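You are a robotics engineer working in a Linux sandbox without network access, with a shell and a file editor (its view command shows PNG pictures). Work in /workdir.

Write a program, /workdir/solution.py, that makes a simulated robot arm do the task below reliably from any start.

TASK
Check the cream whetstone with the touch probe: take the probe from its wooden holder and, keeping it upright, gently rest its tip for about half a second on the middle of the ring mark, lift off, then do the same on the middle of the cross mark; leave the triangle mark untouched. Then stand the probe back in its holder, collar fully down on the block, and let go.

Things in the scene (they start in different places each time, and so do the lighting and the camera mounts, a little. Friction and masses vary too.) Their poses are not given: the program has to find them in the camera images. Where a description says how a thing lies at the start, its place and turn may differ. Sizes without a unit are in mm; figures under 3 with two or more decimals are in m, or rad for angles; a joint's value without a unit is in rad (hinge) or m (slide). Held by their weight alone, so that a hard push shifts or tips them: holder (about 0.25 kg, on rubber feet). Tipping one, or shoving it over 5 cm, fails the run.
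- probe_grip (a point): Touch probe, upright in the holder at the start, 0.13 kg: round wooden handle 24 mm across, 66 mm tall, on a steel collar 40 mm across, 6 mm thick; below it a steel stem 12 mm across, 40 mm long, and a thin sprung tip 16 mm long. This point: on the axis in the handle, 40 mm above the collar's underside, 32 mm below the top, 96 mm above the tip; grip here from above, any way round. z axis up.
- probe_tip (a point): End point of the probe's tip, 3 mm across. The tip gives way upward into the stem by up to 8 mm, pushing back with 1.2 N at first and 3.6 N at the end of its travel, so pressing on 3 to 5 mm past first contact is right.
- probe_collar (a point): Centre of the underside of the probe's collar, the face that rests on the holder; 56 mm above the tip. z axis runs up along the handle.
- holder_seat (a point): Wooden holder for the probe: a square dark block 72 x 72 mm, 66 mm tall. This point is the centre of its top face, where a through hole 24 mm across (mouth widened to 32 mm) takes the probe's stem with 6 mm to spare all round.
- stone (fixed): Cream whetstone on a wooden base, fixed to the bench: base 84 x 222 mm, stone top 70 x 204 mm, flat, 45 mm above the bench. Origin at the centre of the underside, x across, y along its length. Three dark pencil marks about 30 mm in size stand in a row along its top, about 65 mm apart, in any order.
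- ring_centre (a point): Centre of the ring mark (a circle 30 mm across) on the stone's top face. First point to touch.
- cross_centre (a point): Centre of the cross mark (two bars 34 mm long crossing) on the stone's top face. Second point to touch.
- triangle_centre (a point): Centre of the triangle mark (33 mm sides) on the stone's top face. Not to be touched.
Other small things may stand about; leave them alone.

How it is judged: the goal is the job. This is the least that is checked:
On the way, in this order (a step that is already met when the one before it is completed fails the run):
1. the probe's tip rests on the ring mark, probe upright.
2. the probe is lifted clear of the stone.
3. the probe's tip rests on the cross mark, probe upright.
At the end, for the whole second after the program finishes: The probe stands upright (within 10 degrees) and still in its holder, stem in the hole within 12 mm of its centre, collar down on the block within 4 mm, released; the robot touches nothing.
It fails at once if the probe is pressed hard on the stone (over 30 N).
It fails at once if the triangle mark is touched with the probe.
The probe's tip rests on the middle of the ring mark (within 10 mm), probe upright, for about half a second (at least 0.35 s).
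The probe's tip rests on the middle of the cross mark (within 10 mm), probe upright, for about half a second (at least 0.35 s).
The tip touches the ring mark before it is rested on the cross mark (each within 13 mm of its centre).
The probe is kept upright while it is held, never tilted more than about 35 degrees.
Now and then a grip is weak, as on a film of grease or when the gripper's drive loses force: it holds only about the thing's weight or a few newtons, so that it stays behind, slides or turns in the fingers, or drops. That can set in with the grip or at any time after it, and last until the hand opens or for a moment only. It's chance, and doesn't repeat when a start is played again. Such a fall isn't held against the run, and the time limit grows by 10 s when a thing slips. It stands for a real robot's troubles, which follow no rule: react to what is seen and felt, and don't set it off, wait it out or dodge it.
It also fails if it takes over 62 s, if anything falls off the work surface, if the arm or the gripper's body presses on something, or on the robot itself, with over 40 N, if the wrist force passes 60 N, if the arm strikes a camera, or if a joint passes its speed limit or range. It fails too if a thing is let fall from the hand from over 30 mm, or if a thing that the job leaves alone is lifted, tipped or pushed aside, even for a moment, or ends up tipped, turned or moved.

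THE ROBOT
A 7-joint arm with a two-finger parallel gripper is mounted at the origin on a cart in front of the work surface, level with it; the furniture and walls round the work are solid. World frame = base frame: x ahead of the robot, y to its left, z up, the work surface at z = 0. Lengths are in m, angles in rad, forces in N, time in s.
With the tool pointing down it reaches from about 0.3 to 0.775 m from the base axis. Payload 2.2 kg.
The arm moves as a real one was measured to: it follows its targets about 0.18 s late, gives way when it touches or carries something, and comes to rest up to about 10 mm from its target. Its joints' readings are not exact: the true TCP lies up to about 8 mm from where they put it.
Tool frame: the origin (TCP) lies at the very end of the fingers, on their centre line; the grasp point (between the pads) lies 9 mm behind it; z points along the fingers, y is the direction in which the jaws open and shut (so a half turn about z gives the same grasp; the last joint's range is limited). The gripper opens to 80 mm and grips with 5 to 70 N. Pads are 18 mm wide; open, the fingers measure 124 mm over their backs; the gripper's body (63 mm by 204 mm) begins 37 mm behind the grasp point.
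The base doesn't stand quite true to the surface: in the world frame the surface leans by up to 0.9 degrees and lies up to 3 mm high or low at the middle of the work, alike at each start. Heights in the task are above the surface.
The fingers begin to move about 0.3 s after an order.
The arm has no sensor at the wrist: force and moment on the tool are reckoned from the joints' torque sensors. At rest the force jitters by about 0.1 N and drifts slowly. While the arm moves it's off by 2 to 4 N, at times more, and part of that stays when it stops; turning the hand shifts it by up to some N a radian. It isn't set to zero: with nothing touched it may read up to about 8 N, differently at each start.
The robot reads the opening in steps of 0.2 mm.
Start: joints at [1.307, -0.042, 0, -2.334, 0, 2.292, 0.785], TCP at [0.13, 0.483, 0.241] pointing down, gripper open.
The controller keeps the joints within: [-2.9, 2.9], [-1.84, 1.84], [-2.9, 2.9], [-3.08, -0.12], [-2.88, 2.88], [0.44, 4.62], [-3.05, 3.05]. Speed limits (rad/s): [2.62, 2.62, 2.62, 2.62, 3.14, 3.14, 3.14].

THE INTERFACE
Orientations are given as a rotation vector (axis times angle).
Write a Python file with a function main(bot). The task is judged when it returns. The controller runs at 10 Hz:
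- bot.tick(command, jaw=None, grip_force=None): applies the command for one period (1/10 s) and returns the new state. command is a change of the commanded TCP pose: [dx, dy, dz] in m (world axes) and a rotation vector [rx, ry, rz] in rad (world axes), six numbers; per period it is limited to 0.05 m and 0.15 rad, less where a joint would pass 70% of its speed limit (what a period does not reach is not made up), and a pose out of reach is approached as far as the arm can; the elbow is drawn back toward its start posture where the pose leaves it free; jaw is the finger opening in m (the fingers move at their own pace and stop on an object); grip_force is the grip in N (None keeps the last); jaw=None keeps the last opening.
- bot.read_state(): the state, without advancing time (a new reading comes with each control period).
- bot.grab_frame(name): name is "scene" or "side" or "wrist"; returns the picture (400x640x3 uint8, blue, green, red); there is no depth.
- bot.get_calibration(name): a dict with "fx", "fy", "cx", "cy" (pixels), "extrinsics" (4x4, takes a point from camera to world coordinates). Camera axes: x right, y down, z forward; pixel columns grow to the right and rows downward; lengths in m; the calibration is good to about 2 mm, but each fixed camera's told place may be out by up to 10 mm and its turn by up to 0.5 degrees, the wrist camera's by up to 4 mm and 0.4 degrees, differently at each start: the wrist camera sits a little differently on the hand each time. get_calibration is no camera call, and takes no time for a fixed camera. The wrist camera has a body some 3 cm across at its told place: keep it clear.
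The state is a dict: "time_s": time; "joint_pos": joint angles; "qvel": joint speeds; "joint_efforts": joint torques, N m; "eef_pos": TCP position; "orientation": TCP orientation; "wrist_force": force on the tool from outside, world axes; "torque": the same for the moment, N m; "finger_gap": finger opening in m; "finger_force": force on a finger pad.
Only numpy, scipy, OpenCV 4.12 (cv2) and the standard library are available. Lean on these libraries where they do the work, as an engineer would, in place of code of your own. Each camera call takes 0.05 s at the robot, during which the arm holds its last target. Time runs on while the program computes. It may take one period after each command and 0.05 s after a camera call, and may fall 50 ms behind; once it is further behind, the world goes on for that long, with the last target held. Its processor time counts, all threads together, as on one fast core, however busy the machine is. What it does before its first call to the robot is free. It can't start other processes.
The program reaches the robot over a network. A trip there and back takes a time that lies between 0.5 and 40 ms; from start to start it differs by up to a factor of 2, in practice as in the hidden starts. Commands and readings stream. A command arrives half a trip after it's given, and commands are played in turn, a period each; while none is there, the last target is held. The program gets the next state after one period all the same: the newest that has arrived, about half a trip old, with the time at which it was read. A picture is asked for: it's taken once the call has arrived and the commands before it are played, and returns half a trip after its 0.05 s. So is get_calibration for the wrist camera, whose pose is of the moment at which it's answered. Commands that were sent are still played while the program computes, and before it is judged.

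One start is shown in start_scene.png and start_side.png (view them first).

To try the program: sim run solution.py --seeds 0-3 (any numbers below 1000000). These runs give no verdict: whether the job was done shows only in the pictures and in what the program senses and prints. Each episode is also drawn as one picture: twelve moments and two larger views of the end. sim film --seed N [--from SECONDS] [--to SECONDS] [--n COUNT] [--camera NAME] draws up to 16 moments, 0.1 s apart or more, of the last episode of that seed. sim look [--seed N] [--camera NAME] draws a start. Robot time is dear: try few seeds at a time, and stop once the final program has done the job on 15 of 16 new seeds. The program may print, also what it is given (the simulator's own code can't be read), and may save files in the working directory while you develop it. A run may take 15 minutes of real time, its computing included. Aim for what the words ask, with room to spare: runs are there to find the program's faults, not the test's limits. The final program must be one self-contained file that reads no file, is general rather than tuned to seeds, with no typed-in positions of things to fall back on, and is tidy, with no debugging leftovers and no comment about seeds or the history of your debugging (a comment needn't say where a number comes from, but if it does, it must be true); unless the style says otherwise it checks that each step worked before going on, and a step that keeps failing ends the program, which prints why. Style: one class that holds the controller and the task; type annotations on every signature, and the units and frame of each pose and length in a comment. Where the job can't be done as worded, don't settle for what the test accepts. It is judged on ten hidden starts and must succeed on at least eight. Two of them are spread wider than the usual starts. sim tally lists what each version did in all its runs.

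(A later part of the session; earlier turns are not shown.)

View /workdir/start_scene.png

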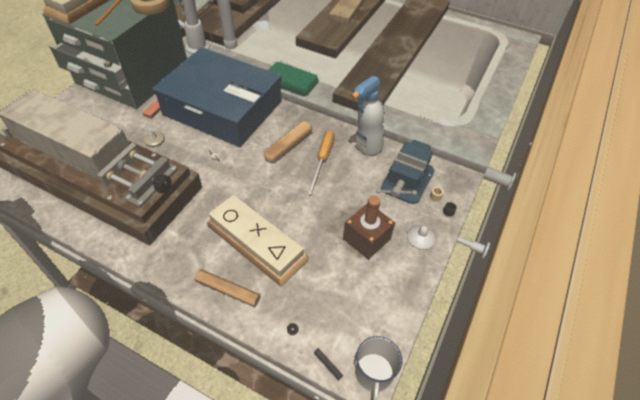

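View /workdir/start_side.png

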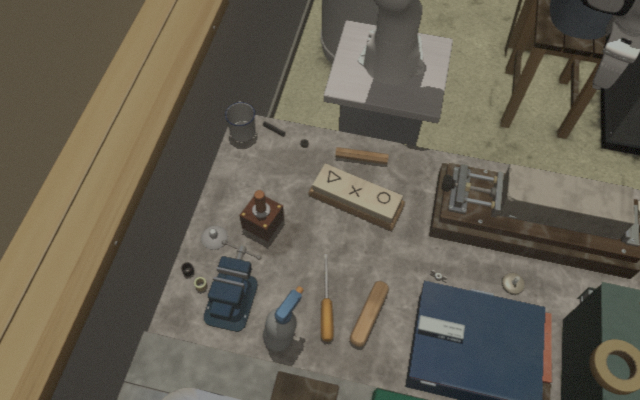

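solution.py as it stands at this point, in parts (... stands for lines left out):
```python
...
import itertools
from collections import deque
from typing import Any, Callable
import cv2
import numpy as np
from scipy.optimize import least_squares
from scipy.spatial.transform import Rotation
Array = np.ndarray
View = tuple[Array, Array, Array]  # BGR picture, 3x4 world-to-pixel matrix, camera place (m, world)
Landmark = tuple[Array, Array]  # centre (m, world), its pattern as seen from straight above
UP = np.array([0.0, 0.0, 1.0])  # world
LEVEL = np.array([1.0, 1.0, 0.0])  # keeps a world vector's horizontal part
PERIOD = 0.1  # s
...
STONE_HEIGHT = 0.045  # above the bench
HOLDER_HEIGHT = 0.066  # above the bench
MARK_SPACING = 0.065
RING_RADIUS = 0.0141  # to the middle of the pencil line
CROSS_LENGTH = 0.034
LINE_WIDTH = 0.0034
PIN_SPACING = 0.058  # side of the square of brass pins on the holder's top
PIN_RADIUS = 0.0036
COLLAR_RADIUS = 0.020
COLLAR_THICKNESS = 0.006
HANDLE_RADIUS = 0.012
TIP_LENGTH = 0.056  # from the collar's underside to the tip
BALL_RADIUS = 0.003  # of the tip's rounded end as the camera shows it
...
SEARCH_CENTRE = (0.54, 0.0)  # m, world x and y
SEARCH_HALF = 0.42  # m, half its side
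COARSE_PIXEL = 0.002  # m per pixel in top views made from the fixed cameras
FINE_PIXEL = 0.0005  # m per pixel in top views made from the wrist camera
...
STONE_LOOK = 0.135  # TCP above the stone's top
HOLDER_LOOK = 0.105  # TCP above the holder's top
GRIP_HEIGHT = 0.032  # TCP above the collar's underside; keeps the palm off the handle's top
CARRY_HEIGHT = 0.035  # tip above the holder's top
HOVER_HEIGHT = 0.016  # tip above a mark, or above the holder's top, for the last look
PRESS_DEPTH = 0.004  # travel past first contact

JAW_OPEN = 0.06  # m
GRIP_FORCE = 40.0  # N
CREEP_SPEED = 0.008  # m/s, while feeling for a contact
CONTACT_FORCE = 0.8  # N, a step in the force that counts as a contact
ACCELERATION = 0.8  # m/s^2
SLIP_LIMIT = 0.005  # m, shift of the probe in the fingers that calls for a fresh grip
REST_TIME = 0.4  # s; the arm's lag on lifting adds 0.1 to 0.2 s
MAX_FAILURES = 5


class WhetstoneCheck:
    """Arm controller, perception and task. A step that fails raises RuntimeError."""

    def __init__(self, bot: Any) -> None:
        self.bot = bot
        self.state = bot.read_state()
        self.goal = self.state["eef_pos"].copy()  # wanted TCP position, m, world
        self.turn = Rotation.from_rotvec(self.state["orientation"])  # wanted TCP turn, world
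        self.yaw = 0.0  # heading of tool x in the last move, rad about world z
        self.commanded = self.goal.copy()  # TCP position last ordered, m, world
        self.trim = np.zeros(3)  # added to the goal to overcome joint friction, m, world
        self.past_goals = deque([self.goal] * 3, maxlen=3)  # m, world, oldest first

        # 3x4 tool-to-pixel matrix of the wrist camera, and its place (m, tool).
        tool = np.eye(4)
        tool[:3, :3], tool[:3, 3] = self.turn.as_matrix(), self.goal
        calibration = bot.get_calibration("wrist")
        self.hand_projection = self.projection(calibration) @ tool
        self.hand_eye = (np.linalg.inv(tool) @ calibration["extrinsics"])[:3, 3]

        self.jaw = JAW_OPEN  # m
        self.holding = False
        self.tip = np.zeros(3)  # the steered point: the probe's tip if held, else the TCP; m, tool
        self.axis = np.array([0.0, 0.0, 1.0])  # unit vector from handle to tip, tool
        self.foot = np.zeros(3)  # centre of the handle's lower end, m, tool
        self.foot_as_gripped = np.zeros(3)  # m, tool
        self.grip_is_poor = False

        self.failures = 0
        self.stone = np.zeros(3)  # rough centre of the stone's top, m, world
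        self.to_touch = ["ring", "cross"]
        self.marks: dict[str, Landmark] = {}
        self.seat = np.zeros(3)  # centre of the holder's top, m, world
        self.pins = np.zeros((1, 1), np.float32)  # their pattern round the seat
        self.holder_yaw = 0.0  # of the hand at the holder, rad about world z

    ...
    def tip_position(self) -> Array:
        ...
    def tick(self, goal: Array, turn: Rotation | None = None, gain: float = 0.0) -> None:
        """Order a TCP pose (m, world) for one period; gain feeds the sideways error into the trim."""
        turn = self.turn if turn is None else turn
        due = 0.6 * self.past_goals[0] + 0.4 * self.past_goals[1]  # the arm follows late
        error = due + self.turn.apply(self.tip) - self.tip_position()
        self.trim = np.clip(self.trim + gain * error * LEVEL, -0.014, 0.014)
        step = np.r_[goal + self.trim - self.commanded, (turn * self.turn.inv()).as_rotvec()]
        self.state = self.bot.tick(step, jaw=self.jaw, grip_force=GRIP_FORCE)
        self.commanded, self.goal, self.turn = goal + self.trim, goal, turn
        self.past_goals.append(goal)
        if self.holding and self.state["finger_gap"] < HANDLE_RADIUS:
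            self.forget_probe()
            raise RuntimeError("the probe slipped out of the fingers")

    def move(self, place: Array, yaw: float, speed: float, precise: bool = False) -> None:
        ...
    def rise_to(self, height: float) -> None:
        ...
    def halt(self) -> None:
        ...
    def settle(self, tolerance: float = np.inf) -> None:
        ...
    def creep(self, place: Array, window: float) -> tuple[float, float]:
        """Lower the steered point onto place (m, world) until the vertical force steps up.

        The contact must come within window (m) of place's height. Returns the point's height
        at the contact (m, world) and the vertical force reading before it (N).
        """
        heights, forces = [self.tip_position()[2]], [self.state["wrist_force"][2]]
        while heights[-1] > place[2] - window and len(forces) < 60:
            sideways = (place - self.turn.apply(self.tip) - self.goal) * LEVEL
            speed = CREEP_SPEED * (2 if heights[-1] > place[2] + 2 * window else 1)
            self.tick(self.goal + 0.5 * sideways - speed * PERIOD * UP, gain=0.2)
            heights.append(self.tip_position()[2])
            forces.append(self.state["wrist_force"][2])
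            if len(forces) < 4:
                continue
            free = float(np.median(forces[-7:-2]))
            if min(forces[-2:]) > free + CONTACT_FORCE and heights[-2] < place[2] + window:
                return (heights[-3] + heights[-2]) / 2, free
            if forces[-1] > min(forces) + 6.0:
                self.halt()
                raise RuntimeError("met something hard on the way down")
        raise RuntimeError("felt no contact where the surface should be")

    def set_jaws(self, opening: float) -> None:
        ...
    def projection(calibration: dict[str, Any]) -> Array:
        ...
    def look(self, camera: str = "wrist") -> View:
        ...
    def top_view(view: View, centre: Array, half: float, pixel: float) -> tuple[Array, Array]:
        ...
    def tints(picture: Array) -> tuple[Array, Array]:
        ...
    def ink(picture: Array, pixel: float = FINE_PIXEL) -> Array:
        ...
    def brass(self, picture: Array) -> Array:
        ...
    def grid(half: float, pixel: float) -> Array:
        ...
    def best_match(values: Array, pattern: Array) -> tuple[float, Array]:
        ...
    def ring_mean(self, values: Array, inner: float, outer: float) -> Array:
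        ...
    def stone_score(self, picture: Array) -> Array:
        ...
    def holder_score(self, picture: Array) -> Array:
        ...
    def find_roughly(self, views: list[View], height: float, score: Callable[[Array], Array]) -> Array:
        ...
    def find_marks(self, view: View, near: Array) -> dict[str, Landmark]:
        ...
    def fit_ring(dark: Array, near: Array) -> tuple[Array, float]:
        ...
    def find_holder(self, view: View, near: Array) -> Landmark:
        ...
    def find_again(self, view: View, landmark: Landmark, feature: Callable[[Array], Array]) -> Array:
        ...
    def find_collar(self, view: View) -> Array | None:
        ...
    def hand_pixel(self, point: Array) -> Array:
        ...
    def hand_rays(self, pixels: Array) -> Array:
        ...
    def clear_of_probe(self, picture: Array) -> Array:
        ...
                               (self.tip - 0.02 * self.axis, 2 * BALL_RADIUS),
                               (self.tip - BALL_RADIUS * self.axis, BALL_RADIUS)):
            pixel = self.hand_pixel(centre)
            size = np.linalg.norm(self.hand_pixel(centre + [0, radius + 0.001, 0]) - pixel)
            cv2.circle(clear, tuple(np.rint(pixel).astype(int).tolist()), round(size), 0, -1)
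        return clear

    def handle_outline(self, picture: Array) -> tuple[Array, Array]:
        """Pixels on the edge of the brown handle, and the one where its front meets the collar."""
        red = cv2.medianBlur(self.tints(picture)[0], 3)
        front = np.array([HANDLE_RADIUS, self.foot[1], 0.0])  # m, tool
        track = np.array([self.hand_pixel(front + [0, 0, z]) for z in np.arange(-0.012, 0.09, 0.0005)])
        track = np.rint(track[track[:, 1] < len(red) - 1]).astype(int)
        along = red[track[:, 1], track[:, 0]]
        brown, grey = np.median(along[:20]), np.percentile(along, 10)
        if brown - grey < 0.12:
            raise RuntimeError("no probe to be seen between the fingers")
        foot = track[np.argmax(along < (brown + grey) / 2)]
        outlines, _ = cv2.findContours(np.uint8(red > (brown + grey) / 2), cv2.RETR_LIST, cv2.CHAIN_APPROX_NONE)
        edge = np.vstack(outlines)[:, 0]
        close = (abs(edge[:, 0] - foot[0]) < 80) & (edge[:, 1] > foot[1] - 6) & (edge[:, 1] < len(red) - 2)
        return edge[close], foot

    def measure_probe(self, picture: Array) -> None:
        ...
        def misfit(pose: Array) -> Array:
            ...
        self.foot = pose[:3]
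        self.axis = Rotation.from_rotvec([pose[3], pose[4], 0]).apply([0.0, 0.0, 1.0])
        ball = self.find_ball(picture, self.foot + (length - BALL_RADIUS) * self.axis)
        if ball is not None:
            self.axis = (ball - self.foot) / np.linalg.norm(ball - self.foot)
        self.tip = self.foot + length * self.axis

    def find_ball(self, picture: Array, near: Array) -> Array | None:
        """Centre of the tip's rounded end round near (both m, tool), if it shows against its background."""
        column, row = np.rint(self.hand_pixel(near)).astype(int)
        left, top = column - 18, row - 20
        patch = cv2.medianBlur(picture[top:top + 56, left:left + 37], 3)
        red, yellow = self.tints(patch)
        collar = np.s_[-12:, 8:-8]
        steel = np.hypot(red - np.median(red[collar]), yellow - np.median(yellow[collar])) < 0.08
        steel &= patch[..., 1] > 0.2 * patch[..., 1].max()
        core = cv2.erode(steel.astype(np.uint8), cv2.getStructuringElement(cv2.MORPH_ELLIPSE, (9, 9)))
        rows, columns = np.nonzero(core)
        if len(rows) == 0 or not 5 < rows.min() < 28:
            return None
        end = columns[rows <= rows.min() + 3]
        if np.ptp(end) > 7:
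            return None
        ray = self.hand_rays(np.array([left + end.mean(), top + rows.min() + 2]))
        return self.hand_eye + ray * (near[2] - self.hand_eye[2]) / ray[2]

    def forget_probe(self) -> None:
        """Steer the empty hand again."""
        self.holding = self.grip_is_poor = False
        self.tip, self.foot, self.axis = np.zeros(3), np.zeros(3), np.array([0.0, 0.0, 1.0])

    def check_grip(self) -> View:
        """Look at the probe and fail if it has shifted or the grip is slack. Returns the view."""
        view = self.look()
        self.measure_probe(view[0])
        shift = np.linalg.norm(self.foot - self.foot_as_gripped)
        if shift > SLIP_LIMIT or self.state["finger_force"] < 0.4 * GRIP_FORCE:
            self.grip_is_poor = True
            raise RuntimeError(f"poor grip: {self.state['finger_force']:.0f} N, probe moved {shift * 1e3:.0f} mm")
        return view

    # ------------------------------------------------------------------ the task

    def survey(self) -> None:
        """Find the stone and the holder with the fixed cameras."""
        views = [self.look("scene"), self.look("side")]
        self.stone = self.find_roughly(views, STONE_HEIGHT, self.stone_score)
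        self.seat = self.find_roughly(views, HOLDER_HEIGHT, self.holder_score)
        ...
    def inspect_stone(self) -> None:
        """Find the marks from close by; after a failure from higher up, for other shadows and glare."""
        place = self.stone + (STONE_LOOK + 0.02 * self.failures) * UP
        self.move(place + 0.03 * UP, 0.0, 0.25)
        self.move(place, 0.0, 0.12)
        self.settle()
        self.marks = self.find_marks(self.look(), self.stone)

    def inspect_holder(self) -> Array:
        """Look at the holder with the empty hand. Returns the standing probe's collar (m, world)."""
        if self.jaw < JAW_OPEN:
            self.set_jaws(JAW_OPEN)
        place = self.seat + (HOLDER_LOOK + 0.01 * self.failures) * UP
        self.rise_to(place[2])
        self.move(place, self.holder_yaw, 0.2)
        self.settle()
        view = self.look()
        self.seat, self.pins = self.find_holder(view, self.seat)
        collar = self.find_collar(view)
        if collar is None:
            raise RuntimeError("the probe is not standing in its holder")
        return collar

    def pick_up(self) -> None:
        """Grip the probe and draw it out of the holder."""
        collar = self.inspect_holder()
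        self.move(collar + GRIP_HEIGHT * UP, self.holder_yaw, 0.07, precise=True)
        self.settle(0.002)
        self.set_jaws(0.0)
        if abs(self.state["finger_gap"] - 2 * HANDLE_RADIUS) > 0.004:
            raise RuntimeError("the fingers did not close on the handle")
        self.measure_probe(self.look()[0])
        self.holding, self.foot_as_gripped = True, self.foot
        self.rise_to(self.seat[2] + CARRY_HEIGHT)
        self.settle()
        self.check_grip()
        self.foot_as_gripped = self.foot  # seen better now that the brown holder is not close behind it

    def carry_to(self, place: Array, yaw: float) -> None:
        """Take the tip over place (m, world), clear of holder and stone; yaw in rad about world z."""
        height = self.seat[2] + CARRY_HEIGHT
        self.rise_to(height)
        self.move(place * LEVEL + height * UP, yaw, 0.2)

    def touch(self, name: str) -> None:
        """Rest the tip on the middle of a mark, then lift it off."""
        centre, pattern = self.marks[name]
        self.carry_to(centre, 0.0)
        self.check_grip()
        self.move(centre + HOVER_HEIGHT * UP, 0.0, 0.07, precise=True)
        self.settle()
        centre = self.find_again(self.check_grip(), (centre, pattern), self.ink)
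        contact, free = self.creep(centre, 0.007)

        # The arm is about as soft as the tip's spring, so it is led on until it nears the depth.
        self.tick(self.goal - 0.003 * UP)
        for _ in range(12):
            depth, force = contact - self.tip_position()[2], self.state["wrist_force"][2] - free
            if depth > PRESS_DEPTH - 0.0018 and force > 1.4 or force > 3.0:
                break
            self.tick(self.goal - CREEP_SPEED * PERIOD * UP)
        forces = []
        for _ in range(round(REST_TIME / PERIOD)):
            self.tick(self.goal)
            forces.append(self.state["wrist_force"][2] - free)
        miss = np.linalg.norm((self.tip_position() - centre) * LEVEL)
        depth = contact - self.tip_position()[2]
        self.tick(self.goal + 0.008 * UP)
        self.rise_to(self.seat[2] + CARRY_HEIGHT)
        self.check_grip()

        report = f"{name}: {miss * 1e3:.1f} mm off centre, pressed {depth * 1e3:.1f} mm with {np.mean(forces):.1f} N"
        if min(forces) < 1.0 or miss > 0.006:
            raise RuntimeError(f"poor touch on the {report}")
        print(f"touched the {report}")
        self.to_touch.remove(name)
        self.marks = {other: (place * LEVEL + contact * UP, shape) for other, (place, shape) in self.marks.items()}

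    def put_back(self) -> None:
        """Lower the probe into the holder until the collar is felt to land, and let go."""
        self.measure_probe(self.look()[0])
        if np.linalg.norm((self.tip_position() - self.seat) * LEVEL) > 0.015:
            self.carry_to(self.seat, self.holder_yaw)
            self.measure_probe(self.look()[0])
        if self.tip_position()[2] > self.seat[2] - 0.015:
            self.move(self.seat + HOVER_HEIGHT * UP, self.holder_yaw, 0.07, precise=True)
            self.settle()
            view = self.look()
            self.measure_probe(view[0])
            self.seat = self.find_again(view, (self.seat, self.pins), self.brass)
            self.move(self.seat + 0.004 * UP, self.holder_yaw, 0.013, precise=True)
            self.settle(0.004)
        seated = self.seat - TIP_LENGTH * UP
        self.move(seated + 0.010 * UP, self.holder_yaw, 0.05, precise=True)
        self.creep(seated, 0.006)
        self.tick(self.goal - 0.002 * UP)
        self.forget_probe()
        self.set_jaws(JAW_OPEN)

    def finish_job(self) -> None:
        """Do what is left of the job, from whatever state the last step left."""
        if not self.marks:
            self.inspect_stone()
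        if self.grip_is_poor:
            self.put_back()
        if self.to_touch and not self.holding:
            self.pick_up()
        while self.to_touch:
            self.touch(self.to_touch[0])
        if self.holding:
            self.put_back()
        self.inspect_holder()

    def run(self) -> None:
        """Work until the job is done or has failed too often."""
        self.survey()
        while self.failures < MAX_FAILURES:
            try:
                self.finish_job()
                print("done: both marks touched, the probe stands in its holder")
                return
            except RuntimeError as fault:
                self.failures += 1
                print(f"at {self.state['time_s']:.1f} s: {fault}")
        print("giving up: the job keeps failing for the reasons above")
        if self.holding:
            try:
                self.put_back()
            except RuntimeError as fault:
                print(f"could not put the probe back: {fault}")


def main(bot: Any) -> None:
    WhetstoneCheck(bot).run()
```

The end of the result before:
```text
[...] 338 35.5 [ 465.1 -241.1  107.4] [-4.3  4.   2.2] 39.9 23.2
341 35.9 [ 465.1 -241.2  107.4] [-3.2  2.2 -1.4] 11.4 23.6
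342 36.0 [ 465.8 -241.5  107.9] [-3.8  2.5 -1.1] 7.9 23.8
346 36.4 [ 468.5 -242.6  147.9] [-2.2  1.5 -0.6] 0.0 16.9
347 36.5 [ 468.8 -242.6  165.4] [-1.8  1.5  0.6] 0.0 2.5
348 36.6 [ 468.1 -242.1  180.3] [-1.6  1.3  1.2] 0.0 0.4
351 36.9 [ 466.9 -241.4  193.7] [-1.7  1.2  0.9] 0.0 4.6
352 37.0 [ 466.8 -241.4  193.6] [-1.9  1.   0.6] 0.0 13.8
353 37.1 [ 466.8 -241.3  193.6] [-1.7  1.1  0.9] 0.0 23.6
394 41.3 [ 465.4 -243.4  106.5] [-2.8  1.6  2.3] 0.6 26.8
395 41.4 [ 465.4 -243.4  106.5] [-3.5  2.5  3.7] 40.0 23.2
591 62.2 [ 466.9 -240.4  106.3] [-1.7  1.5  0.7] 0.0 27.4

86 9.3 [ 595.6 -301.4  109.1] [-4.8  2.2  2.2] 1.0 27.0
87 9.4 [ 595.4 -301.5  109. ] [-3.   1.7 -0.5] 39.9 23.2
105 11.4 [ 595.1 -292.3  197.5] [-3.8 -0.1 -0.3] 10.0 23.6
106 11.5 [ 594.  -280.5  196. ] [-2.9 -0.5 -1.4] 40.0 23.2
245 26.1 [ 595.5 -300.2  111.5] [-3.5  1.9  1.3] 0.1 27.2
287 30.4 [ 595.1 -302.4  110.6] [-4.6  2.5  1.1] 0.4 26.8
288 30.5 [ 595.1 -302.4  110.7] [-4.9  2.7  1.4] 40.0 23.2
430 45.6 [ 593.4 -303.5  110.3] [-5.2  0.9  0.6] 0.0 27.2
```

```bash
cd /workdir; python3 - <<'E'
import pickle,glob,numpy as np,cv2
np.set_printoptions(precision=1,suppress=True,linewidth=200)
L,F,c0,N=pickle.load(open('d/r_1799226107399994880.pkl','rb'))
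for i in list(range(292,320))+list(range(344,382)):
    g,tr,tip,s=L[i];print(i,round(s['time_s'],1),g*1e3,tr*1e3,(s['eef_pos'])*1e3,s['wrist_force'],(s['qvel']*1e3).round())
cv2.imwrite('m.png',np.hstack([F[i][1][100:,130:470] for i in (4,5,6,9,14)]))
E
```

View /workdir/m.png

```text
292 31.2 [470.7  -0.8 157.1] [-1.9 -1.9  0. ] [467.6  -3.4 155.9] [-0.1 -2.  -6.3] [ 66.   1. -62.  -1.  -0.   9.   1.]
293 31.5 [470.7  -0.8 157.1] [-0.9 -1.6  0. ] [467.7  -3.1 155.9] [-0.3 -1.9 -6.3] [ 27.  -0. -24.   1.   0.   1.   1.]
294 31.6 [470.6  -0.2 155.5] [-0.  -1.3  0. ] [467.8  -2.9 156. ] [-0.  -2.  -6.7] [ 39.  -1. -34.   2.  -4.   7.  13.]
295 31.7 [470.5   0.1 153.9] [ 0.8 -1.1  0. ] [468.   -2.6 156. ] [-0.4 -1.9 -6.5] [ 53.   8. -44.   0. -11.  19.  21.]
296 31.8 [470.5   0.2 152.3] [ 1.6 -0.8  0. ] [468.3  -2.1 155.4] [-0.2 -2.3 -6.7] [ 58.  29. -47.   0. -15.  32.  24.]
297 31.9 [470.4   0.3 150.7] [ 2.3 -0.5  0. ] [468.5  -1.5 154.1] [-0.5 -2.7 -6.6] [ 58.  46. -49.   0. -18.  45.  23.]
298 32.0 [470.4   0.3 149.1] [ 3.  -0.4  0. ] [468.7  -1.1 152.3] [-0.4 -2.4 -6.8] [ 55.  52. -50.   1. -17.  51.  19.]
299 32.1 [470.4   0.3 148.3] [ 3.6 -0.3  0. ] [468.8  -0.9 150.4] [-1.3 -2.4 -6.9] [ 52.  47. -49.  -1. -11.  43.  13.]
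300 32.2 [470.4   0.3 147.5] [ 4.2 -0.3  0. ] [468.9  -0.7 148.9] [-1.2 -2.4 -7.3] [ 49.  35. -51.   0.  -6.  33.   9.]
301 32.3 [470.4   0.3 146.7] [ 4.8 -0.2  0. ] [469.   -0.6 147.8] [-1.2 -2.7 -7.2] [ 48.  25. -47.  -0.  -4.  27.   6.]
302 32.4 [470.4   0.3 145.9] [ 5.3 -0.3  0. ] [469.1  -0.6 146.9] [-0.8 -3.1 -7.4] [ 46.  22. -47.   0.  -3.  23.   5.]
303 32.5 [470.4   0.3 145.1] [ 5.9 -0.3  0. ] [469.2  -0.5 146.2] [-0.8 -3.4 -7.4] [ 44.  22. -45.  -0.  -3.  23.   3.]
304 32.6 [470.4   0.3 144.3] [ 6.4 -0.3  0. ] [469.3  -0.5 145.4] [-1.  -3.1 -6.9] [ 43.  22. -44.  -0.  -2.  23.   3.]
305 32.7 [470.4   0.3 143.5] [ 6.9 -0.3  0. ] [469.4  -0.5 144.6] [-1.2 -3.2 -6.7] [ 41.  22. -41.  -0.  -2.  22.   1.]
306 32.8 [470.4   0.3 142.7] [ 7.3 -0.3  0. ] [469.5  -0.6 143.7] [-1.3 -3.  -6.3] [ 40.  24. -42.  -1.  -2.  24.  -0.]
307 32.9 [470.4   0.3 141.9] [ 7.8 -0.3  0. ] [469.6  -0.6 142.8] [-1.5 -2.9 -6.4] [ 38.  23. -39.   0.  -1.  23.   2.]
308 33.0 [470.4   0.3 141.1] [ 7.8 -0.3  0. ] [469.6  -0.6 142. ] [-0.9 -2.8 -6.4] [ 36.  23. -38.  -1.  -1.  25.   1.]
309 33.1 [470.4   0.3 138.1] [ 7.8 -0.3  0. ] [469.9  -0.6 141.2] [-1.3 -3.  -5.3] [ 37.  22. -37.   1.  -8.  37.   6.]
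310 33.2 [470.4   0.3 137.3] [ 7.8 -0.3  0. ] [470.1  -0.5 140.4] [-1.5 -3.1 -4.8] [ 36.  22. -36.  -0.  -5.  22.   3.]
311 33.3 [470.4   0.3 137.3] [ 7.8 -0.3  0. ] [470.2  -0.5 139.8] [-1.8 -3.2 -4.9] [ 33.  13. -35.  -0.   1.  13.   0.]
312 33.4 [470.4   0.3 137.3] [ 7.8 -0.3  0. ] [470.2  -0.5 139.5] [-1.6 -3.1 -4.6] [ 33.   2. -31.   1.   1.   3.  -0.]
313 33.5 [470.4   0.3 137.3] [ 7.8 -0.3  0. ] [470.2  -0.5 139.5] [-1.6 -3.3 -4.6] [ 29.   1. -31.   0.   1.  -1.   0.]
314 33.6 [470.4   0.3 137.3] [ 7.8 -0.3  0. ] [470.2  -0.5 139.5] [-1.7 -3.1 -4.6] [ 30.   2. -29.   0.   1.  -1.  -0.]
315 33.7 [470.4   0.3 145.3] [ 7.3 -0.3  0. ] [470.7  -0.5 139.9] [-1.9 -3.2 -5.1] [ 26.  -1. -25.  26.   1.  -2.   0.]
316 33.8 [470.4   0.3 148.2] [ 6.2 -0.3  0. ] [472.5  -0.5 141.2] [-2.  -2.4 -5.8] [ 24.   0. -23.  39.  -0.   1.  -0.]
317 33.9 [470.5   0.3 155.7] [ 4.7 -0.2  0. ] [474.2  -0.5 142.5] [-1.2 -2.2 -8. ] [ 20. -15. -21.  35.  -0. -41.   0.]
318 34.0 [470.5   0.3 166. ] [ 3.1 -0.1  0. ] [474.8  -0.6 145.5] [-1.3 -1.9 -8.4] [  22. -109.  -19.   35.    1. -165.   -0.]
319 34.1 [470.6   0.3 177.2] [ 1.5 -0.1  0. ] [474.8  -0.9 152.4] [-1.4 -1.7 -7.7] [  22. -217.  -18.   32.   -0. -262.   -2.]
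344 37.0 [485.9 -61.3 159.9] [ 8.8 -2.5  0. ] [487.7 -60.8 158. ] [-1.1 -1.8 -8.2] [-1. -1.  1. -1. -0. -1.  0.]
345 37.1 [486.3 -61.4 159.1] [ 8.7 -2.5  0. ] [487.7 -60.9 158. ] [-1.4 -1.6 -8. ] [-1. -1.  2.  2.  1. -1.  1.]
346 37.2 [486.5 -61.4 158.3] [ 8.6 -2.4  0. ] [487.7 -60.9 158. ] [-1.2 -1.6 -8.3] [-1. -0. -0.  0. -1.  0. -1.]
347 37.3 [486.5 -61.4 157.5] [ 8.5 -2.4  0. ] [487.6 -61.  157.8] [-1.3 -1.6 -7.9] [-2.  6. -0.  0. -0.  1.  1.]
348 37.4 [486.6 -61.5 156.7] [ 8.5 -2.4  0. ] [487.6 -61.1 157.4] [-1.2 -1.6 -8. ] [-1. 13. -1.  0.  0. 10.  1.]
349 37.5 [486.6 -61.5 155.9] [ 8.6 -2.4  0. ] [487.6 -61.1 156.7] [-1.2 -1.6 -7.7] [-2. 20.  0. -0.  1. 18.  1.]
350 37.6 [486.6 -61.5 155.1] [ 8.6 -2.3  0. ] [487.6 -61.2 155.9] [-1.3 -1.9 -7.8] [-1. 22.  1.  0.  1. 22. -1.]
351 37.7 [486.6 -61.5 154.3] [ 8.7 -2.3  0. ] [487.7 -61.2 155. ] [-1.2 -1.9 -7.2] [-2. 23.  1.  1.  1. 21.  1.]
352 37.8 [486.6 -61.5 153.5] [ 8.7 -2.2  0. ] [487.8 -61.2 154.1] [-1.1 -1.6 -7.2] [-0. 22. -0.  0. -1. 19. -1.]
353 37.9 [486.6 -61.5 152.7] [ 8.7 -2.1  0. ] [487.8 -61.2 153.3] [-1.3 -1.3 -7.2] [-0. 20.  1. -1.  1. 21.  1.]
354 38.0 [486.6 -61.5 151.9] [ 8.8 -2.1  0. ] [487.9 -61.2 152.5] [-1.1 -1.3 -6.8] [ 0. 18.  0. -0.  0. 20.  2.]
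355 38.1 [486.6 -61.5 151.1] [ 8.8 -2.   0. ] [488.  -61.2 151.8] [-1.3 -1.1 -6.7] [-0. 18. -0.  1. -0. 20. -1.]
356 38.2 [486.6 -61.5 150.3] [ 8.7 -2.   0. ] [488.  -61.2 151. ] [-1.2 -1.4 -6.6] [ 0. 17. -1. -1.  2. 18. -2.]
357 38.3 [486.6 -61.5 149.5] [ 8.7 -1.9  0. ] [488.1 -61.2 150.2] [-1.2 -1.4 -6.5] [-1. 20.  1. -0. -1. 18. -0.]
358 38.4 [486.6 -61.5 148.7] [ 8.7 -1.9  0. ] [488.1 -61.2 149.5] [-1.2 -1.7 -6.4] [ 1. 19.  1. -1. -0. 17. -1.]
359 38.5 [486.6 -61.5 147.9] [ 8.6 -1.8  0. ] [488.2 -61.2 148.7] [-1.1 -1.8 -6.6] [-1. 20.  0. -1. -1. 19. -0.]
360 38.6 [486.6 -61.5 147.1] [ 8.6 -1.8  0. ] [488.2 -61.2 147.9] [-1.4 -1.7 -6.7] [ 0. 19. -0.  0.  0. 19.  0.]
361 38.7 [486.6 -61.5 146.3] [ 8.5 -1.7  0. ] [488.3 -61.2 147.1] [-1.3 -1.8 -6.7] [-0. 20.  1.  1.  0. 19.  0.]
362 38.8 [486.6 -61.5 145.5] [ 8.5 -1.6  0. ] [488.3 -61.2 146.4] [-1.7 -1.8 -6.8] [-1. 20. -2. -1.  0. 20. -0.]
363 38.9 [486.6 -61.5 144.7] [ 8.4 -1.6  0. ] [488.4 -61.2 145.6] [-1.6 -1.6 -6.7] [ 0. 19. -0.  0. -0. 20.  1.]
364 39.0 [486.6 -61.5 143.9] [ 8.3 -1.6  0. ] [488.4 -61.2 144.8] [-1.2 -1.7 -6.5] [ 1. 19. -1.  1. -1. 19. -0.]
365 39.1 [486.6 -61.5 143.1] [ 8.2 -1.5  0. ] [488.5 -61.2 144.1] [-1.3 -1.7 -6.9] [-1. 18. -1. -0.  0. 19.  1.]
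366 39.2 [486.6 -61.5 142.3] [ 8.1 -1.5  0. ] [488.5 -61.2 143.3] [-1.1 -1.8 -6.8] [ 2. 19.  0. -1. -0. 19.  0.]
367 39.3 [486.6 -61.5 141.5] [ 8.  -1.4  0. ] [488.6 -61.2 142.5] [-0.9 -1.8 -6.8] [ 1. 21.  1.  2. -2. 19. -1.]
368 39.4 [486.6 -61.5 140.7] [ 7.8 -1.4  0. ] [488.6 -61.2 141.8] [-0.6 -1.7 -7.3] [-1. 20.  0. -1. -0. 19. -1.]
369 39.5 [486.6 -61.5 139.9] [ 7.7 -1.3  0. ] [488.8 -61.2 141.5] [-0.9 -1.7 -5.9] [ 0.  1. -1. -1. -0.  8.  1.]
370 39.6 [486.6 -61.5 139.1] [ 7.5 -1.3  0. ] [488.9 -61.2 141.5] [-1.2 -1.6 -5.8] [-0.  0.  0.  1.  0.  3.  1.]
371 39.7 [486.6 -61.5 138.3] [ 7.5 -1.3  0. ] [488.9 -61.2 141.4] [-1.  -1.4 -5.8] [-1.  6.  1. -0. -1.  9.  0.]
372 39.8 [486.6 -61.5 135.3] [ 7.5 -1.3  0. ] [489.  -61.2 140.7] [-1.1 -1.4 -5.7] [-0. 28.  1.  1. -2. 33. -0.]
373 39.9 [486.6 -61.5 134.5] [ 7.5 -1.3  0. ] [489.1 -61.2 139.3] [-1.3 -1.7 -5.4] [-0. 38.  0. -1. -1. 37.  0.]
374 40.0 [486.6 -61.5 133.7] [ 7.5 -1.3  0. ] [489.2 -61.2 138.1] [-1.4 -1.8 -4.9] [-0. 28.  0.  0. -1. 26. -0.]
375 40.1 [486.6 -61.5 133.7] [ 7.5 -1.3  0. ] [489.3 -61.2 137.4] [-1.3 -1.8 -4.3] [ 0.  9.  0.  0. -1. 12. -0.]
376 40.2 [486.6 -61.5 133.7] [ 7.5 -1.3  0. ] [489.3 -61.2 137.2] [-1.3 -1.8 -4.3] [-1. -1.  0.  0. -2.  3.  0.]
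377 40.3 [486.6 -61.5 133.7] [ 7.5 -1.3  0. ] [489.3 -61.2 137.2] [-1.5 -1.6 -4.6] [-1. -1.  1.  1.  1. -0. -0.]
378 40.4 [486.6 -61.5 133.7] [ 7.5 -1.3  0. ] [489.3 -61.2 137.2] [-1.2 -1.8 -4.5] [ 1. -0.  1.  0. -0.  0. -1.]
379 40.5 [486.6 -61.5 141.7] [ 7.1 -1.2  0. ] [489.4 -61.2 137.3] [-1.5 -1.5 -4.6] [ 0.  1. -0.  5. -0. -1. -0.]
380 40.6 [486.6 -61.5 144.8] [ 6. -1.  0.] [489.9 -61.3 137.8] [-1.4 -2.  -4.8] [-1. -8.  1. 12. -0. -1. -0.]
381 40.7 [486.5 -61.4 152.9] [ 4.5 -0.8  0. ] [490.9 -61.4 139.6] [-0.9 -2.2 -6.8] [ -2. -62.   0.   1.  -1. -11.   0.]
```

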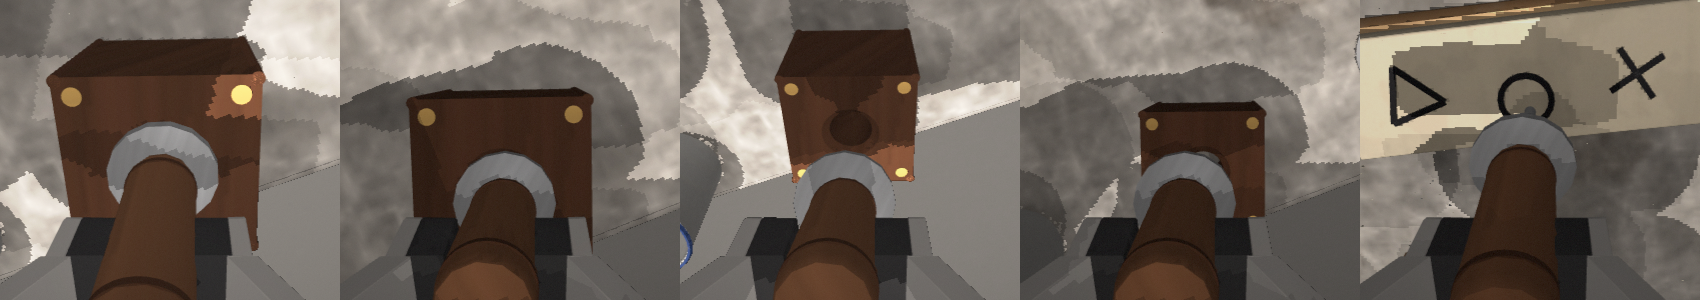

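```bash
cd /workdir; cat > cr.py <<'E'
import pickle,glob,numpy as np,re,sys
np.set_printoptions(precision=1,suppress=True,linewidth=220,floatmode='fixed',sign=' ')
for f in sorted(glob.glob('d/r_*.pkl'))[int(sys.argv[1]):]:
    L,F,c0,N=pickle.load(open(f,'rb'))
    for x in N:
        if 'creep' in x:
            i=int(re.search(r'\[(\d+),',x).group(1));z=np.array([l[3]['eef_pos'][2] for l in L[i-8:i+1]])*1e3;fz=np.array([l[3]['wrist_force'][2] for l in L[i-7:i+3]])
            print(f[-8:-4],'dz',-np.diff(z),'F',fz-fz[4],x.split()[4])
E
python3 cr.py 0
```

```text
4429 dz [ 0.8  0.8  0.8  0.8  0.8  0.5 -0.0  0.1] F [ 0.2  0.3  0.2  0.0  0.0  1.5  1.4  1.3  2.0  1.6] -2.8
4429 dz [ 0.8  0.9  0.9  0.5 -0.1  0.1  0.3  0.5] F [-0.7 -0.6 -0.5  0.6  0.0  0.6  0.7  1.1  1.7  1.9] 0.2
4429 dz [ 0.8  0.7  0.8  0.8  0.8  0.8  0.0  0.0] F [-0.3 -0.5 -0.1 -0.1  0.0  1.7  2.2  2.9  3.8  3.5] -0.4
0954 dz [ 0.8  0.9  0.9  0.9  0.8  0.6 -0.1  0.1] F [ 0.0 -0.4  0.2  0.1  0.0  1.0  0.9  1.0  1.4  1.8] -0.2
0954 dz [ 0.8  0.8  0.8  0.8  0.8  0.4 -0.1  0.0] F [ 0.2  0.1  0.3 -0.1  0.0  1.3  1.2  1.2  1.5  1.7] 0.4
0954 dz [ 0.8  0.7  0.8  0.8  0.8  0.7  0.0  0.0] F [-0.2 -0.2 -0.1 -0.2  0.0  2.2  1.5  1.8  3.0  3.0] -1.3
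3651 dz [ 0.8  0.8  0.8  0.8  0.8  0.4 -0.0  0.1] F [ 0.5  0.5  0.3  0.5  0.0  1.4  1.5  1.4  1.6  1.8] -0.4
3651 dz [ 0.8  0.8  0.8  0.8  0.8  0.7  0.0  0.0] F [-0.7 -0.3 -0.1  0.0  0.0  1.2  1.3  1.3  1.7  1.9] 0.9
3651 dz [ 0.8  0.8  0.8  0.8  0.8  0.5 -0.0  0.0] F [ 0.1  0.1  0.3  0.1  0.0  2.7  2.7  2.9  4.0  4.6] -0.7
3444 dz [ 0.9  0.8  0.8  0.8  0.8  0.2 -0.1  0.2] F [ 0.5  0.2  0.2  0.0  0.0  1.2  1.2  1.5  1.7  1.5] -2.0
3444 dz [ 0.8  0.8  0.8  0.8  0.8  0.6 -0.0  0.1] F [-0.1  0.2 -0.2  0.1  0.0  1.0  1.1  1.1  1.3  1.9] 0.9
3444 dz [ 0.8  0.8  0.8  0.8  0.8  0.8  0.0  0.0] F [ 0.2  0.2 -0.0  0.1  0.0  2.7  2.0  2.3  3.0  3.4] -0.1
6175 dz [ 0.9  0.9  0.8  0.8  0.8  0.2  0.0  0.3] F [-0.8 -0.6 -0.7 -0.8  0.0  0.7  0.7  0.6  1.0  1.2] -1.3
6175 dz [ 0.7  0.7  0.7  0.7  0.7  0.3 -0.0  0.2] F [-0.7 -0.4 -0.5 -0.3  0.0  1.0  1.3  1.3  1.8  2.5] -0.1
6175 dz [ 0.8  0.8  0.8  0.8  0.8  0.3  0.0  0.0] F [-0.0  0.3  0.2  0.2  0.0  2.5  2.6  2.7  3.9  4.4] -0.3
7556 dz [ 0.7  0.7  0.7  0.8  0.8  0.7  0.1  0.3] F [-0.4 -0.4 -0.2 -0.1  0.0  1.8  2.0  2.0  2.3  2.6] 0.8
7556 dz [ 0.8  0.8  0.8  0.8  0.8  0.6 -0.1  0.1] F [-0.5 -0.5 -0.1 -0.3  0.0  1.1  1.3  1.1  1.6  2.2] -0.7
7556 dz [ 0.8  0.8  0.8  0.8  0.8  0.7 -0.0 -0.0] F [-0.6 -0.4 -0.3 -0.1  0.0  3.4  3.0  2.9  3.5  3.7] -0.1
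8651 dz [ 0.8  0.8  0.8  0.8  0.8  0.3 -0.0  0.1] F [ 0.1  0.0 -0.2 -0.1  0.0  1.2  1.2  1.4  1.5  2.0] -0.1
8651 dz [ 0.9  0.9  0.8  0.8  0.7  0.2 -0.0  0.1] F [-0.7 -0.4 -0.5 -0.3  0.0  1.1  1.0  1.1  1.4  1.8] 0.1
8651 dz [ 0.8  0.8  0.8  0.8  0.8  0.2 -0.0  0.0] F [ 0.1 -0.1  0.1 -0.3  0.0  1.8  1.9  1.9  3.4  3.4] -1.5
0403 dz [ 0.8  0.8  0.8  0.8  0.8  0.6 -0.1  0.1] F [-0.0  0.2  0.2 -0.1  0.0  1.2  1.4  1.5  1.7  1.4] -1.6
0403 dz [ 0.8  0.9  0.8  0.8  0.8  0.8  0.1 -0.1] F [ 0.1 -0.3 -0.4 -0.3  0.0  1.1  1.3  1.5  1.6  1.8] -0.4
0403 dz [ 0.8  0.8  0.8  0.8  0.8  0.3 -0.0  0.0] F [ 0.6  0.2  0.3 -0.1  0.0  1.6  1.5  2.1  3.3  3.5] -1.3
8234 dz [ 0.8  0.8  0.8  0.8  0.8  0.6  0.0  0.1] F [ 0.4 -0.0  0.1  0.1  0.0  1.4  1.2  1.3  1.4  1.5] -1.2
8234 dz [ 0.9  0.9  0.9  0.8  0.8  0.4 -0.0  0.2] F [-1.0 -0.6 -0.0 -0.1  0.0  1.2  1.2  1.3  1.8  2.3] 0.3
8234 dz [ 0.8  0.8  0.8  0.8  0.8  0.8  0.1 -0.0] F [ 0.2  0.1  0.4  0.1  0.0  1.5  1.9  1.9  2.7  2.8] -1.6
6879 dz [ 0.8  0.8  0.8  0.8  0.8  0.8  0.0  0.1] F [-0.1 -0.0  0.2  0.0  0.0  1.5  2.1  2.9  4.1  4.0] 0.9
6879 dz [ 0.8  0.8  0.8  0.8  0.8  0.1  0.0  0.1] F [ 0.2 -0.1  0.2  0.1  0.0  2.0  2.6  3.5  4.3  4.7] 0.3
6879 dz [ 0.8  0.8  0.8  0.8  0.8  0.2 -0.0  0.1] F [-0.0  0.1  0.2 -0.3  0.0  1.3  1.3  1.3  1.3  1.5] 1.8
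6879 dz [ 0.9  0.9  0.8  0.8  0.8  0.3 -0.0  0.1] F [ 0.6  0.5  0.5  0.2  0.0  1.5  1.3  1.4  1.8  2.0] -0.1
6879 dz [ 0.8  0.8  0.8  0.8  0.8  0.1  0.0  0.1] F [-0.2 -0.2 -0.0 -0.4  0.0  2.2  2.5  3.0  3.8  4.2] 1.1
4880 dz [ 0.8  0.8  0.8  0.8  0.8  0.7 -0.1  0.0] F [ 0.0  0.3 -0.1 -0.2  0.0  3.3  1.8  1.9  3.1  3.3] 0.4
4880 dz [ 1.1  0.8  0.7  0.8  0.8  0.9  0.9  0.9] F [-0.5 -0.7 -0.7 -0.3  0.0  0.4  0.3  0.3  1.4  1.9] 3.3
4880 dz [ 0.8  0.8  0.8  0.8  0.8  0.3 -0.0  0.1] F [ 0.8  0.5  0.5  0.5  0.0  1.4  1.6  1.5  1.6  1.9] -2.9
4880 dz [ 0.8  0.8  0.8  0.8  0.8  0.7  0.0 -0.0] F [ 0.5  0.1 -0.1 -0.2  0.0  2.6  2.2  2.1  2.9  3.6] -0.6
1980 dz [ 0.7  0.8  0.8  0.8  0.8  0.2 -0.0  0.1] F [-0.8 -0.5 -0.1 -0.2  0.0  1.1  1.2  1.3  1.2  1.4] 1.6
1980 dz [ 0.8  0.8  0.8  0.8  0.8  0.8  0.0 -0.0] F [-0.2 -0.2 -0.4 -0.4  0.0  2.1  1.5  1.9  2.9  2.8] -2.4
1980 dz [ 0.8  0.8  0.8  0.8  0.8  0.8  0.1  0.0] F [-0.4 -0.4  0.0 -0.0  0.0  0.8  1.1  1.2  1.5  1.9] 0.1
1980 dz [ 0.8  0.7  0.7  0.7  0.8  0.8  0.0  0.0] F [ 0.5  0.6 -0.0  0.1  0.0  2.5  2.0  2.2  3.1  3.2] 0.1
```

```bash
cd /workdir; python3 - <<'E'
s=open('solution.py').read()
def cut(a,b,new):
    global s
    i=s.index(a);j=s.index(b,i);s=s[:i]+new+s[j:]
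def rep(a,b):
    global s
    assert a in s,a
    s=s.replace(a,b)
rep("GRIP_FORCE = 40.0","GRIP_FORCE = 60.0")
rep("CONTACT_FORCE = 0.8  # N, a step in the force that counts as a contact","CONTACT_FORCE = 0.5  # N, rise in force that counts as a contact if the arm stalls too")
rep("MAX_FAILURES = 5","MAX_FAILURES = 7")
rep('''SLIP_LIMIT = 0.004''' if 0 else '''SLIP_LIMIT = 0.005  # m, shift of the probe in the fingers that calls for a fresh grip
''','''SLIP_LIMIT = 0.005  # m, shift of the probe in the fingers that counts as a slip
LOWEST_FOOT = 0.045  # m along tool z; with the handle's foot beyond this the pads near its top
MAX_LEAN = 0.15  # rad, of the probe in the fingers
''')
rep('''        self.foot_as_gripped = np.zeros(3)  # m, tool
        self.grip_is_poor = False
''','''        self.foot_before = np.zeros(3)  # the same at the last sound grip check, m, tool
        self.slack_periods = 0  # for how long the grip force has been low
        self.grip_faltered = False  # it was low at some time since the last sound grip check
''')
cut('''        if self.holding and self.state["finger_gap"] <''','    def move','''        if self.holding:
            self.feel_grip()

    def feel_grip(self) -> None:
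        """Break off the current step if the probe is lost, or if the grip goes slack before a touch."""
        if self.state["finger_gap"] < HANDLE_RADIUS:
            self.forget_probe()
            raise RuntimeError("the probe slipped out of the fingers")
        slack = self.state["finger_force"] < 0.5 * GRIP_FORCE
        self.slack_periods = self.slack_periods + 1 if slack else 0
        self.grip_faltered |= slack
        if self.slack_periods == 2 and self.to_touch:
            raise RuntimeError("the grip went slack")

''')
cut('        """Lower the steered point onto','        heights, forces =','''        """Lower the steered point onto place (m, world) until the arm stalls and the force rises.

        Both are needed, since the force reading wanders by about as much as the tip first pushes.
        The contact must come within window (m) of place's height. Returns the point's height
        at the contact (m, world) and the vertical force reading before it (N).
        """
''')
cut('            if len(forces) < 4:','            if forces[-1] > min','''            if len(forces) < 5:
                continue
            free = float(np.median(forces[-6:-3]))
            stalled = heights[-3] - heights[-1] < 0.8 * CREEP_SPEED * PERIOD
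            if stalled and np.mean(forces[-2:]) > free + CONTACT_FORCE and heights[-1] < place[2] + window:
                return heights[-2], free
''')
cut('    def handle_outline','    def find_ball','''    def handle_outline(self, picture: Array) -> tuple[Array, Array] | None:
        """Pixels on the edge of the brown handle, and the one where its front meets the collar."""
        red = cv2.medianBlur(self.tints(picture)[0], 3)
        front = np.array([HANDLE_RADIUS, self.foot[1], 0.0])  # m, tool
        track = np.array([self.hand_pixel(front + [0, 0, z]) for z in np.arange(-0.012, 0.09, 0.0005)])
        track = np.rint(track[track[:, 1] < len(red) - 1]).astype(int)
        along = red[track[:, 1], track[:, 0]]
        brown, grey = np.median(along[:20]), np.percentile(along, 10)
        if brown - grey < 0.12:
            return None
        end = track[np.argmax(along < (brown + grey) / 2)]
        outlines, _ = cv2.findContours(np.uint8(red > (brown + grey) / 2), cv2.RETR_LIST, cv2.CHAIN_APPROX_NONE)
        edge = np.vstack(outlines)[:, 0]
        close = (abs(edge[:, 0] - end[0]) < 80) & (edge[:, 1] > end[1] - 6) & (edge[:, 1] < len(red) - 2)
        return edge[close], end

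    def handle_misfit(self, pose: Array, rays: Array) -> Array:
        """Gap (m) from each ray (tool) to the handle; pose is its foot (m, tool) and lean (rad about x, y)."""
        frame = Rotation.from_rotvec([pose[3], pose[4], 0]).as_matrix()
        eye, sight = (self.hand_eye - pose[:3]) @ frame, rays @ frame
        nearest = -(sight[:, :2] @ eye[:2]) / (sight[:, :2] ** 2).sum(axis=1)
        reach = np.minimum(nearest, -eye[2] / sight[:, 2])
        return np.linalg.norm(eye[:2] + reach[:, None] * sight[:, :2], axis=1) - HANDLE_RADIUS

    def fit_handle(self, picture: Array) -> tuple[Array, Array] | None:
        """The handle's foot (m, tool) and axis (tool), from a cylinder fitted to its outline."""
        outline = self.handle_outline(picture)
        if outline is None:
            return None
        rays, end_ray = (self.hand_rays(pixels) for pixels in outline)

        # The probe can only slide along its axis and turn about the pads, 9 mm behind the TCP.
        guesses = []
        for lean in np.linspace(-0.6, 0.6, 25):
            axis, front = np.array([np.sin(lean), 0, np.cos(lean)]), np.array([np.cos(lean), 0, -np.sin(lean)])
            for offset in (-0.004, 0.0, 0.004):
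                pivot = np.array([offset, self.foot[1], -0.009])
                end = self.hand_eye + end_ray * (HANDLE_RADIUS + (pivot - self.hand_eye) @ front) / (end_ray @ front)
                guesses.append(np.r_[pivot + axis * ((end - pivot) @ axis), 0, lean])
        pose = min(guesses, key=lambda guess: np.minimum(abs(self.handle_misfit(guess, rays)), 0.002).sum())
        for slack in (0.001, 0.0004):
            rays = rays[abs(self.handle_misfit(pose, rays)) < 3.5 * slack]
            if len(rays) < 150:
                return None
            pose = least_squares(self.handle_misfit, pose, args=(rays,), loss="cauchy", f_scale=slack,
                                 x_scale=[1e-3, 1e-3, 1e-3, 0.02, 0.02], max_nfev=15).x
        return pose[:3], Rotation.from_rotvec([pose[3], pose[4], 0]).apply([0.0, 0.0, 1.0])

    def measure_probe(self, picture: Array) -> None:
        """Update the probe's pose in the hand; if it cannot be made out, the last one stands."""
        length = COLLAR_THICKNESS + TIP_LENGTH
        self.foot, self.axis = self.fit_handle(picture) or (self.foot, self.axis)
        ball = self.find_ball(picture, self.foot + (length - BALL_RADIUS) * self.axis)
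        if ball is not None:
            self.axis = (ball - self.foot) / np.linalg.norm(ball - self.foot)
        self.tip = self.foot + length * self.axis

''')
rep("        self.holding = self.grip_is_poor = False\n","        self.holding, self.grip_faltered, self.slack_periods = False, False, 0\n")
cut('    def check_grip','    # ------------------------------------------------------------------ the task','''    def grip_is_sound(self, view: View) -> bool:
        """Measure the probe and say whether the job can go on without a fresh grip.

        A slip is accepted only if it is small and its cause, a dip in the grip force, has passed.
        """
        self.measure_probe(view[0])
        slipped = np.linalg.norm(self.foot - self.foot_before) > SLIP_LIMIT
        well_placed = self.foot[2] < LOWEST_FOOT and self.axis[2] > np.cos(MAX_LEAN)
        if self.slack_periods or not well_placed or (slipped and not self.grip_faltered):
            return False
        if self.grip_faltered:
            self.foot_before, self.grip_faltered = self.foot, False
        return True

    def check_grip(self) -> View:
        """Take a wrist view, and fail unless the grip is sound."""
        view = self.look()
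        if not self.grip_is_sound(view):
            raise RuntimeError("the probe is not held well any more")
        return view

''')
rep("(STONE_LOOK + 0.02 * self.failures)","(STONE_LOOK + 0.02 * (self.failures % 4))")
rep("(HOLDER_LOOK + 0.01 * self.failures)","(HOLDER_LOOK + 0.012 * (self.failures % 4))")
cut('''        self.measure_probe(self.look()[0])
        self.holding,''','    def carry_to','''        self.foot = np.array([0.0, 0.0, self.state["eef_pos"][2] - collar[2] - COLLAR_THICKNESS])
        self.measure_probe(self.look()[0])
        self.holding, self.foot_before = True, self.foot
        self.rise_to(self.seat[2] + CARRY_HEIGHT)
        self.settle()
        self.check_grip()
        self.foot_before = self.foot  # seen better now that the brown holder is not close behind it

''')
cut('''        miss = np.linalg.norm((self.tip_position() - centre)''','    def put_back','''        foot, _ = self.fit_handle(self.look()[0]) or (self.foot, self.axis)
        miss = np.linalg.norm((self.tip_position() - centre) * LEVEL)
        depth = contact - self.tip_position()[2]
        report = f"{name}: {miss * 1e3:.1f} mm off centre, pressed {depth * 1e3:.1f} mm with {np.mean(forces):.1f} N"
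        if min(forces) < 0.7 or miss > 0.006 or np.linalg.norm(foot - self.foot) > SLIP_LIMIT:
            raise RuntimeError(f"unsure of the touch on the {report}")
        print(f"touched the {report}")
        self.to_touch.remove(name)
        self.tick(self.goal + 0.008 * UP)  # breaks the joints' friction, so the tip leaves promptly
        self.rise_to(self.seat[2] + CARRY_HEIGHT)

''')
rep("REST_TIME = 0.4  # s; the arm's lag on lifting adds 0.1 to 0.2 s","REST_TIME = 0.3  # s; a picture and the arm's lag on lifting add about as much again")
cut('''        self.move(seated + 0.010''','        self.forget_probe()\n        self.set_jaws','''        if self.tip_position()[2] > seated[2] + 0.016:
            self.move(seated + 0.012 * UP, self.holder_yaw, 0.05, precise=True)
        if self.tip_position()[2] > seated[2] + 0.004:  # else the probe has slid home by itself
            self.creep(seated, 0.006)
''')
rep('''        if self.grip_is_poor:
            self.put_back()
''','''        if self.holding and self.to_touch and not self.grip_is_sound(self.look()):
            self.put_back()
''')
open('solution.py','w').write(s)
E
cat > a5.py <<'E'
import cv2,numpy as np,pickle,time,glob,sys,re
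import solution as S
np.set_printoptions(precision=1,suppress=True,linewidth=250)
for f in sorted(glob.glob('d/r_*.pkl'))[int(sys.argv[1]):]:
    L,F,c0,N=pickle.load(open(f,'rb'))
    class B:
        def read_state(s): return c0[1]
        def get_calibration(s,n): return c0[0]
    w=S.WhetstoneCheck(B());o='';T=0
    for i,fr in enumerate(F):
        if fr[3]['finger_gap']>.03: w.forget_probe();o+='| ';continue
        t=time.process_time();r=w.fit_handle(fr[1]);T=max(T,time.process_time()-t)
        if r is None: o+='NONE ';continue
        w.foot=r[0];o+=f'{r[0][0]*1e3:.1f},{r[0][2]*1e3:.1f},{np.degrees(r[1][0]):.0f} '
    print(f[-8:-4],f'{T:.3f}',o)
E
python3 a5.py 0
```

```text
4429 0.016 | | | | -2.1,31.9,1 -2.7,32.9,0 -2.6,32.8,1 -2.7,33.0,0 -2.9,33.0,-0 -2.6,32.8,0 -2.5,32.5,0 -3.2,33.0,-0 -2.7,32.8,0 -2.7,32.9,0 -2.7,32.9,0 | 
0954 0.012 | | | | 0.6,29.8,-2 -0.3,31.3,-3 -0.3,31.1,-3 -0.4,31.4,-3 -0.8,31.3,-3 -0.4,31.3,-3 -0.4,31.4,-3 -0.8,31.4,-3 -0.4,31.3,-3 -0.4,31.5,-3 -0.4,31.5,-3 | 
3651 0.013 | | | | -3.7,31.2,1 -4.1,32.0,1 -4.1,32.1,1 -4.2,32.2,1 -4.6,32.2,0 -4.1,32.0,1 -3.9,31.7,1 -4.5,32.2,1 -4.0,31.9,1 -4.4,32.5,0 -4.4,32.4,1 | 
3444 0.012 | | | | -1.8,26.7,-0 -2.3,27.5,-1 -2.0,27.0,-0 -2.3,27.5,-1 -2.8,27.5,-1 -2.2,27.3,-0 -2.4,27.6,-1 -2.6,27.4,-1 -2.4,27.6,-1 -2.2,27.4,-0 -2.1,27.1,-0 | 
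6175 0.013 | | | | -1.3,25.9,1 -1.8,26.8,0 -1.8,26.8,0 -1.5,26.2,1 -2.0,26.3,-0 -1.5,26.2,1 -1.8,26.7,0 -2.1,26.7,-0 -1.4,26.1,1 -1.8,26.8,0 -1.8,26.8,0 | 
7556 0.013 | | | | -4.9,30.8,0 -5.2,31.4,-0 -5.2,31.5,-0 -5.1,31.4,-0 -5.3,31.4,-1 -5.1,31.3,-0 -5.0,31.0,-0 -5.4,31.0,-1 -5.1,31.2,-0 -5.3,31.5,-0 -5.1,31.3,-0 | 
8651 0.012 | | | | -1.3,30.0,-2 -2.3,31.8,-3 -2.2,31.2,-2 -2.2,31.3,-2 -2.7,31.4,-3 -2.2,31.4,-2 -2.5,31.8,-2 -3.0,32.1,-3 -2.4,31.7,-2 -2.5,32.1,-3 -2.4,32.0,-3 | 
0403 0.014 | | | | -0.6,27.7,-2 -2.0,30.6,-1 -1.8,30.0,-1 -1.8,30.1,-1 -2.3,30.4,-1 -1.7,30.0,-1 -1.8,30.1,-1 -2.2,30.0,-2 -1.8,30.0,-1 -2.0,30.5,-1 -1.9,30.5,-1 | 
8234 0.012 | | | | 0.8,29.7,-2 | -0.1,30.0,-3 -0.8,31.2,-4 -1.1,31.2,-4 -1.2,31.2,-4 -1.4,31.3,-5 -0.9,30.3,-4 -1.0,31.0,-4 -1.0,30.6,-4 -1.2,31.2,-4 -1.0,31.3,-4 -0.6,30.8,-3 | 
6879 0.012 | | | | -4.0,28.6,-0 -1.3,38.2,-1 -1.2,38.1,-1 -1.2,38.1,-1 | -0.6,26.9,-0 -1.9,32.3,-2 -1.8,32.1,-1 -1.8,32.0,-1 | 1.0,28.3,-1 | 1.3,27.8,-1 0.8,28.7,-1 1.1,28.2,-1 1.0,28.2,-1 1.0,28.2,-1 1.1,28.1,-2 1.0,28.1,-1 1.2,27.8,-1 1.2,27.9,-2 1.2,27.9,-1 1.3,27.7,-1 | 
4880 0.012 | | | | 0.0,23.4,-2 -14.5,28.9,-17 -14.5,29.2,-17 -14.5,29.2,-17 -14.6,29.1,-17 -14.8,29.4,-17 | 0.7,29.3,-3 0.2,30.2,-3 0.2,30.0,-3 0.3,29.8,-3 0.2,29.9,-3 0.4,29.6,-3 0.1,30.2,-3 0.1,30.0,-3 0.2,29.8,-3 0.1,30.2,-3 0.2,30.3,-3 | 
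1980 0.011 | | | | -0.6,26.5,-1 -1.2,27.7,-2 -2.7,30.8,-3 -2.4,30.2,-3 -2.8,30.8,-3 -2.8,30.8,-3 -2.8,30.8,-3 -2.7,30.7,-3 -2.6,30.6,-3 | 1.4,27.9,-3 1.0,28.8,-3 1.0,28.4,-4 0.8,28.7,-4 0.9,28.5,-4 0.9,28.5,-4 1.1,28.5,-3 0.9,29.0,-3 |
```

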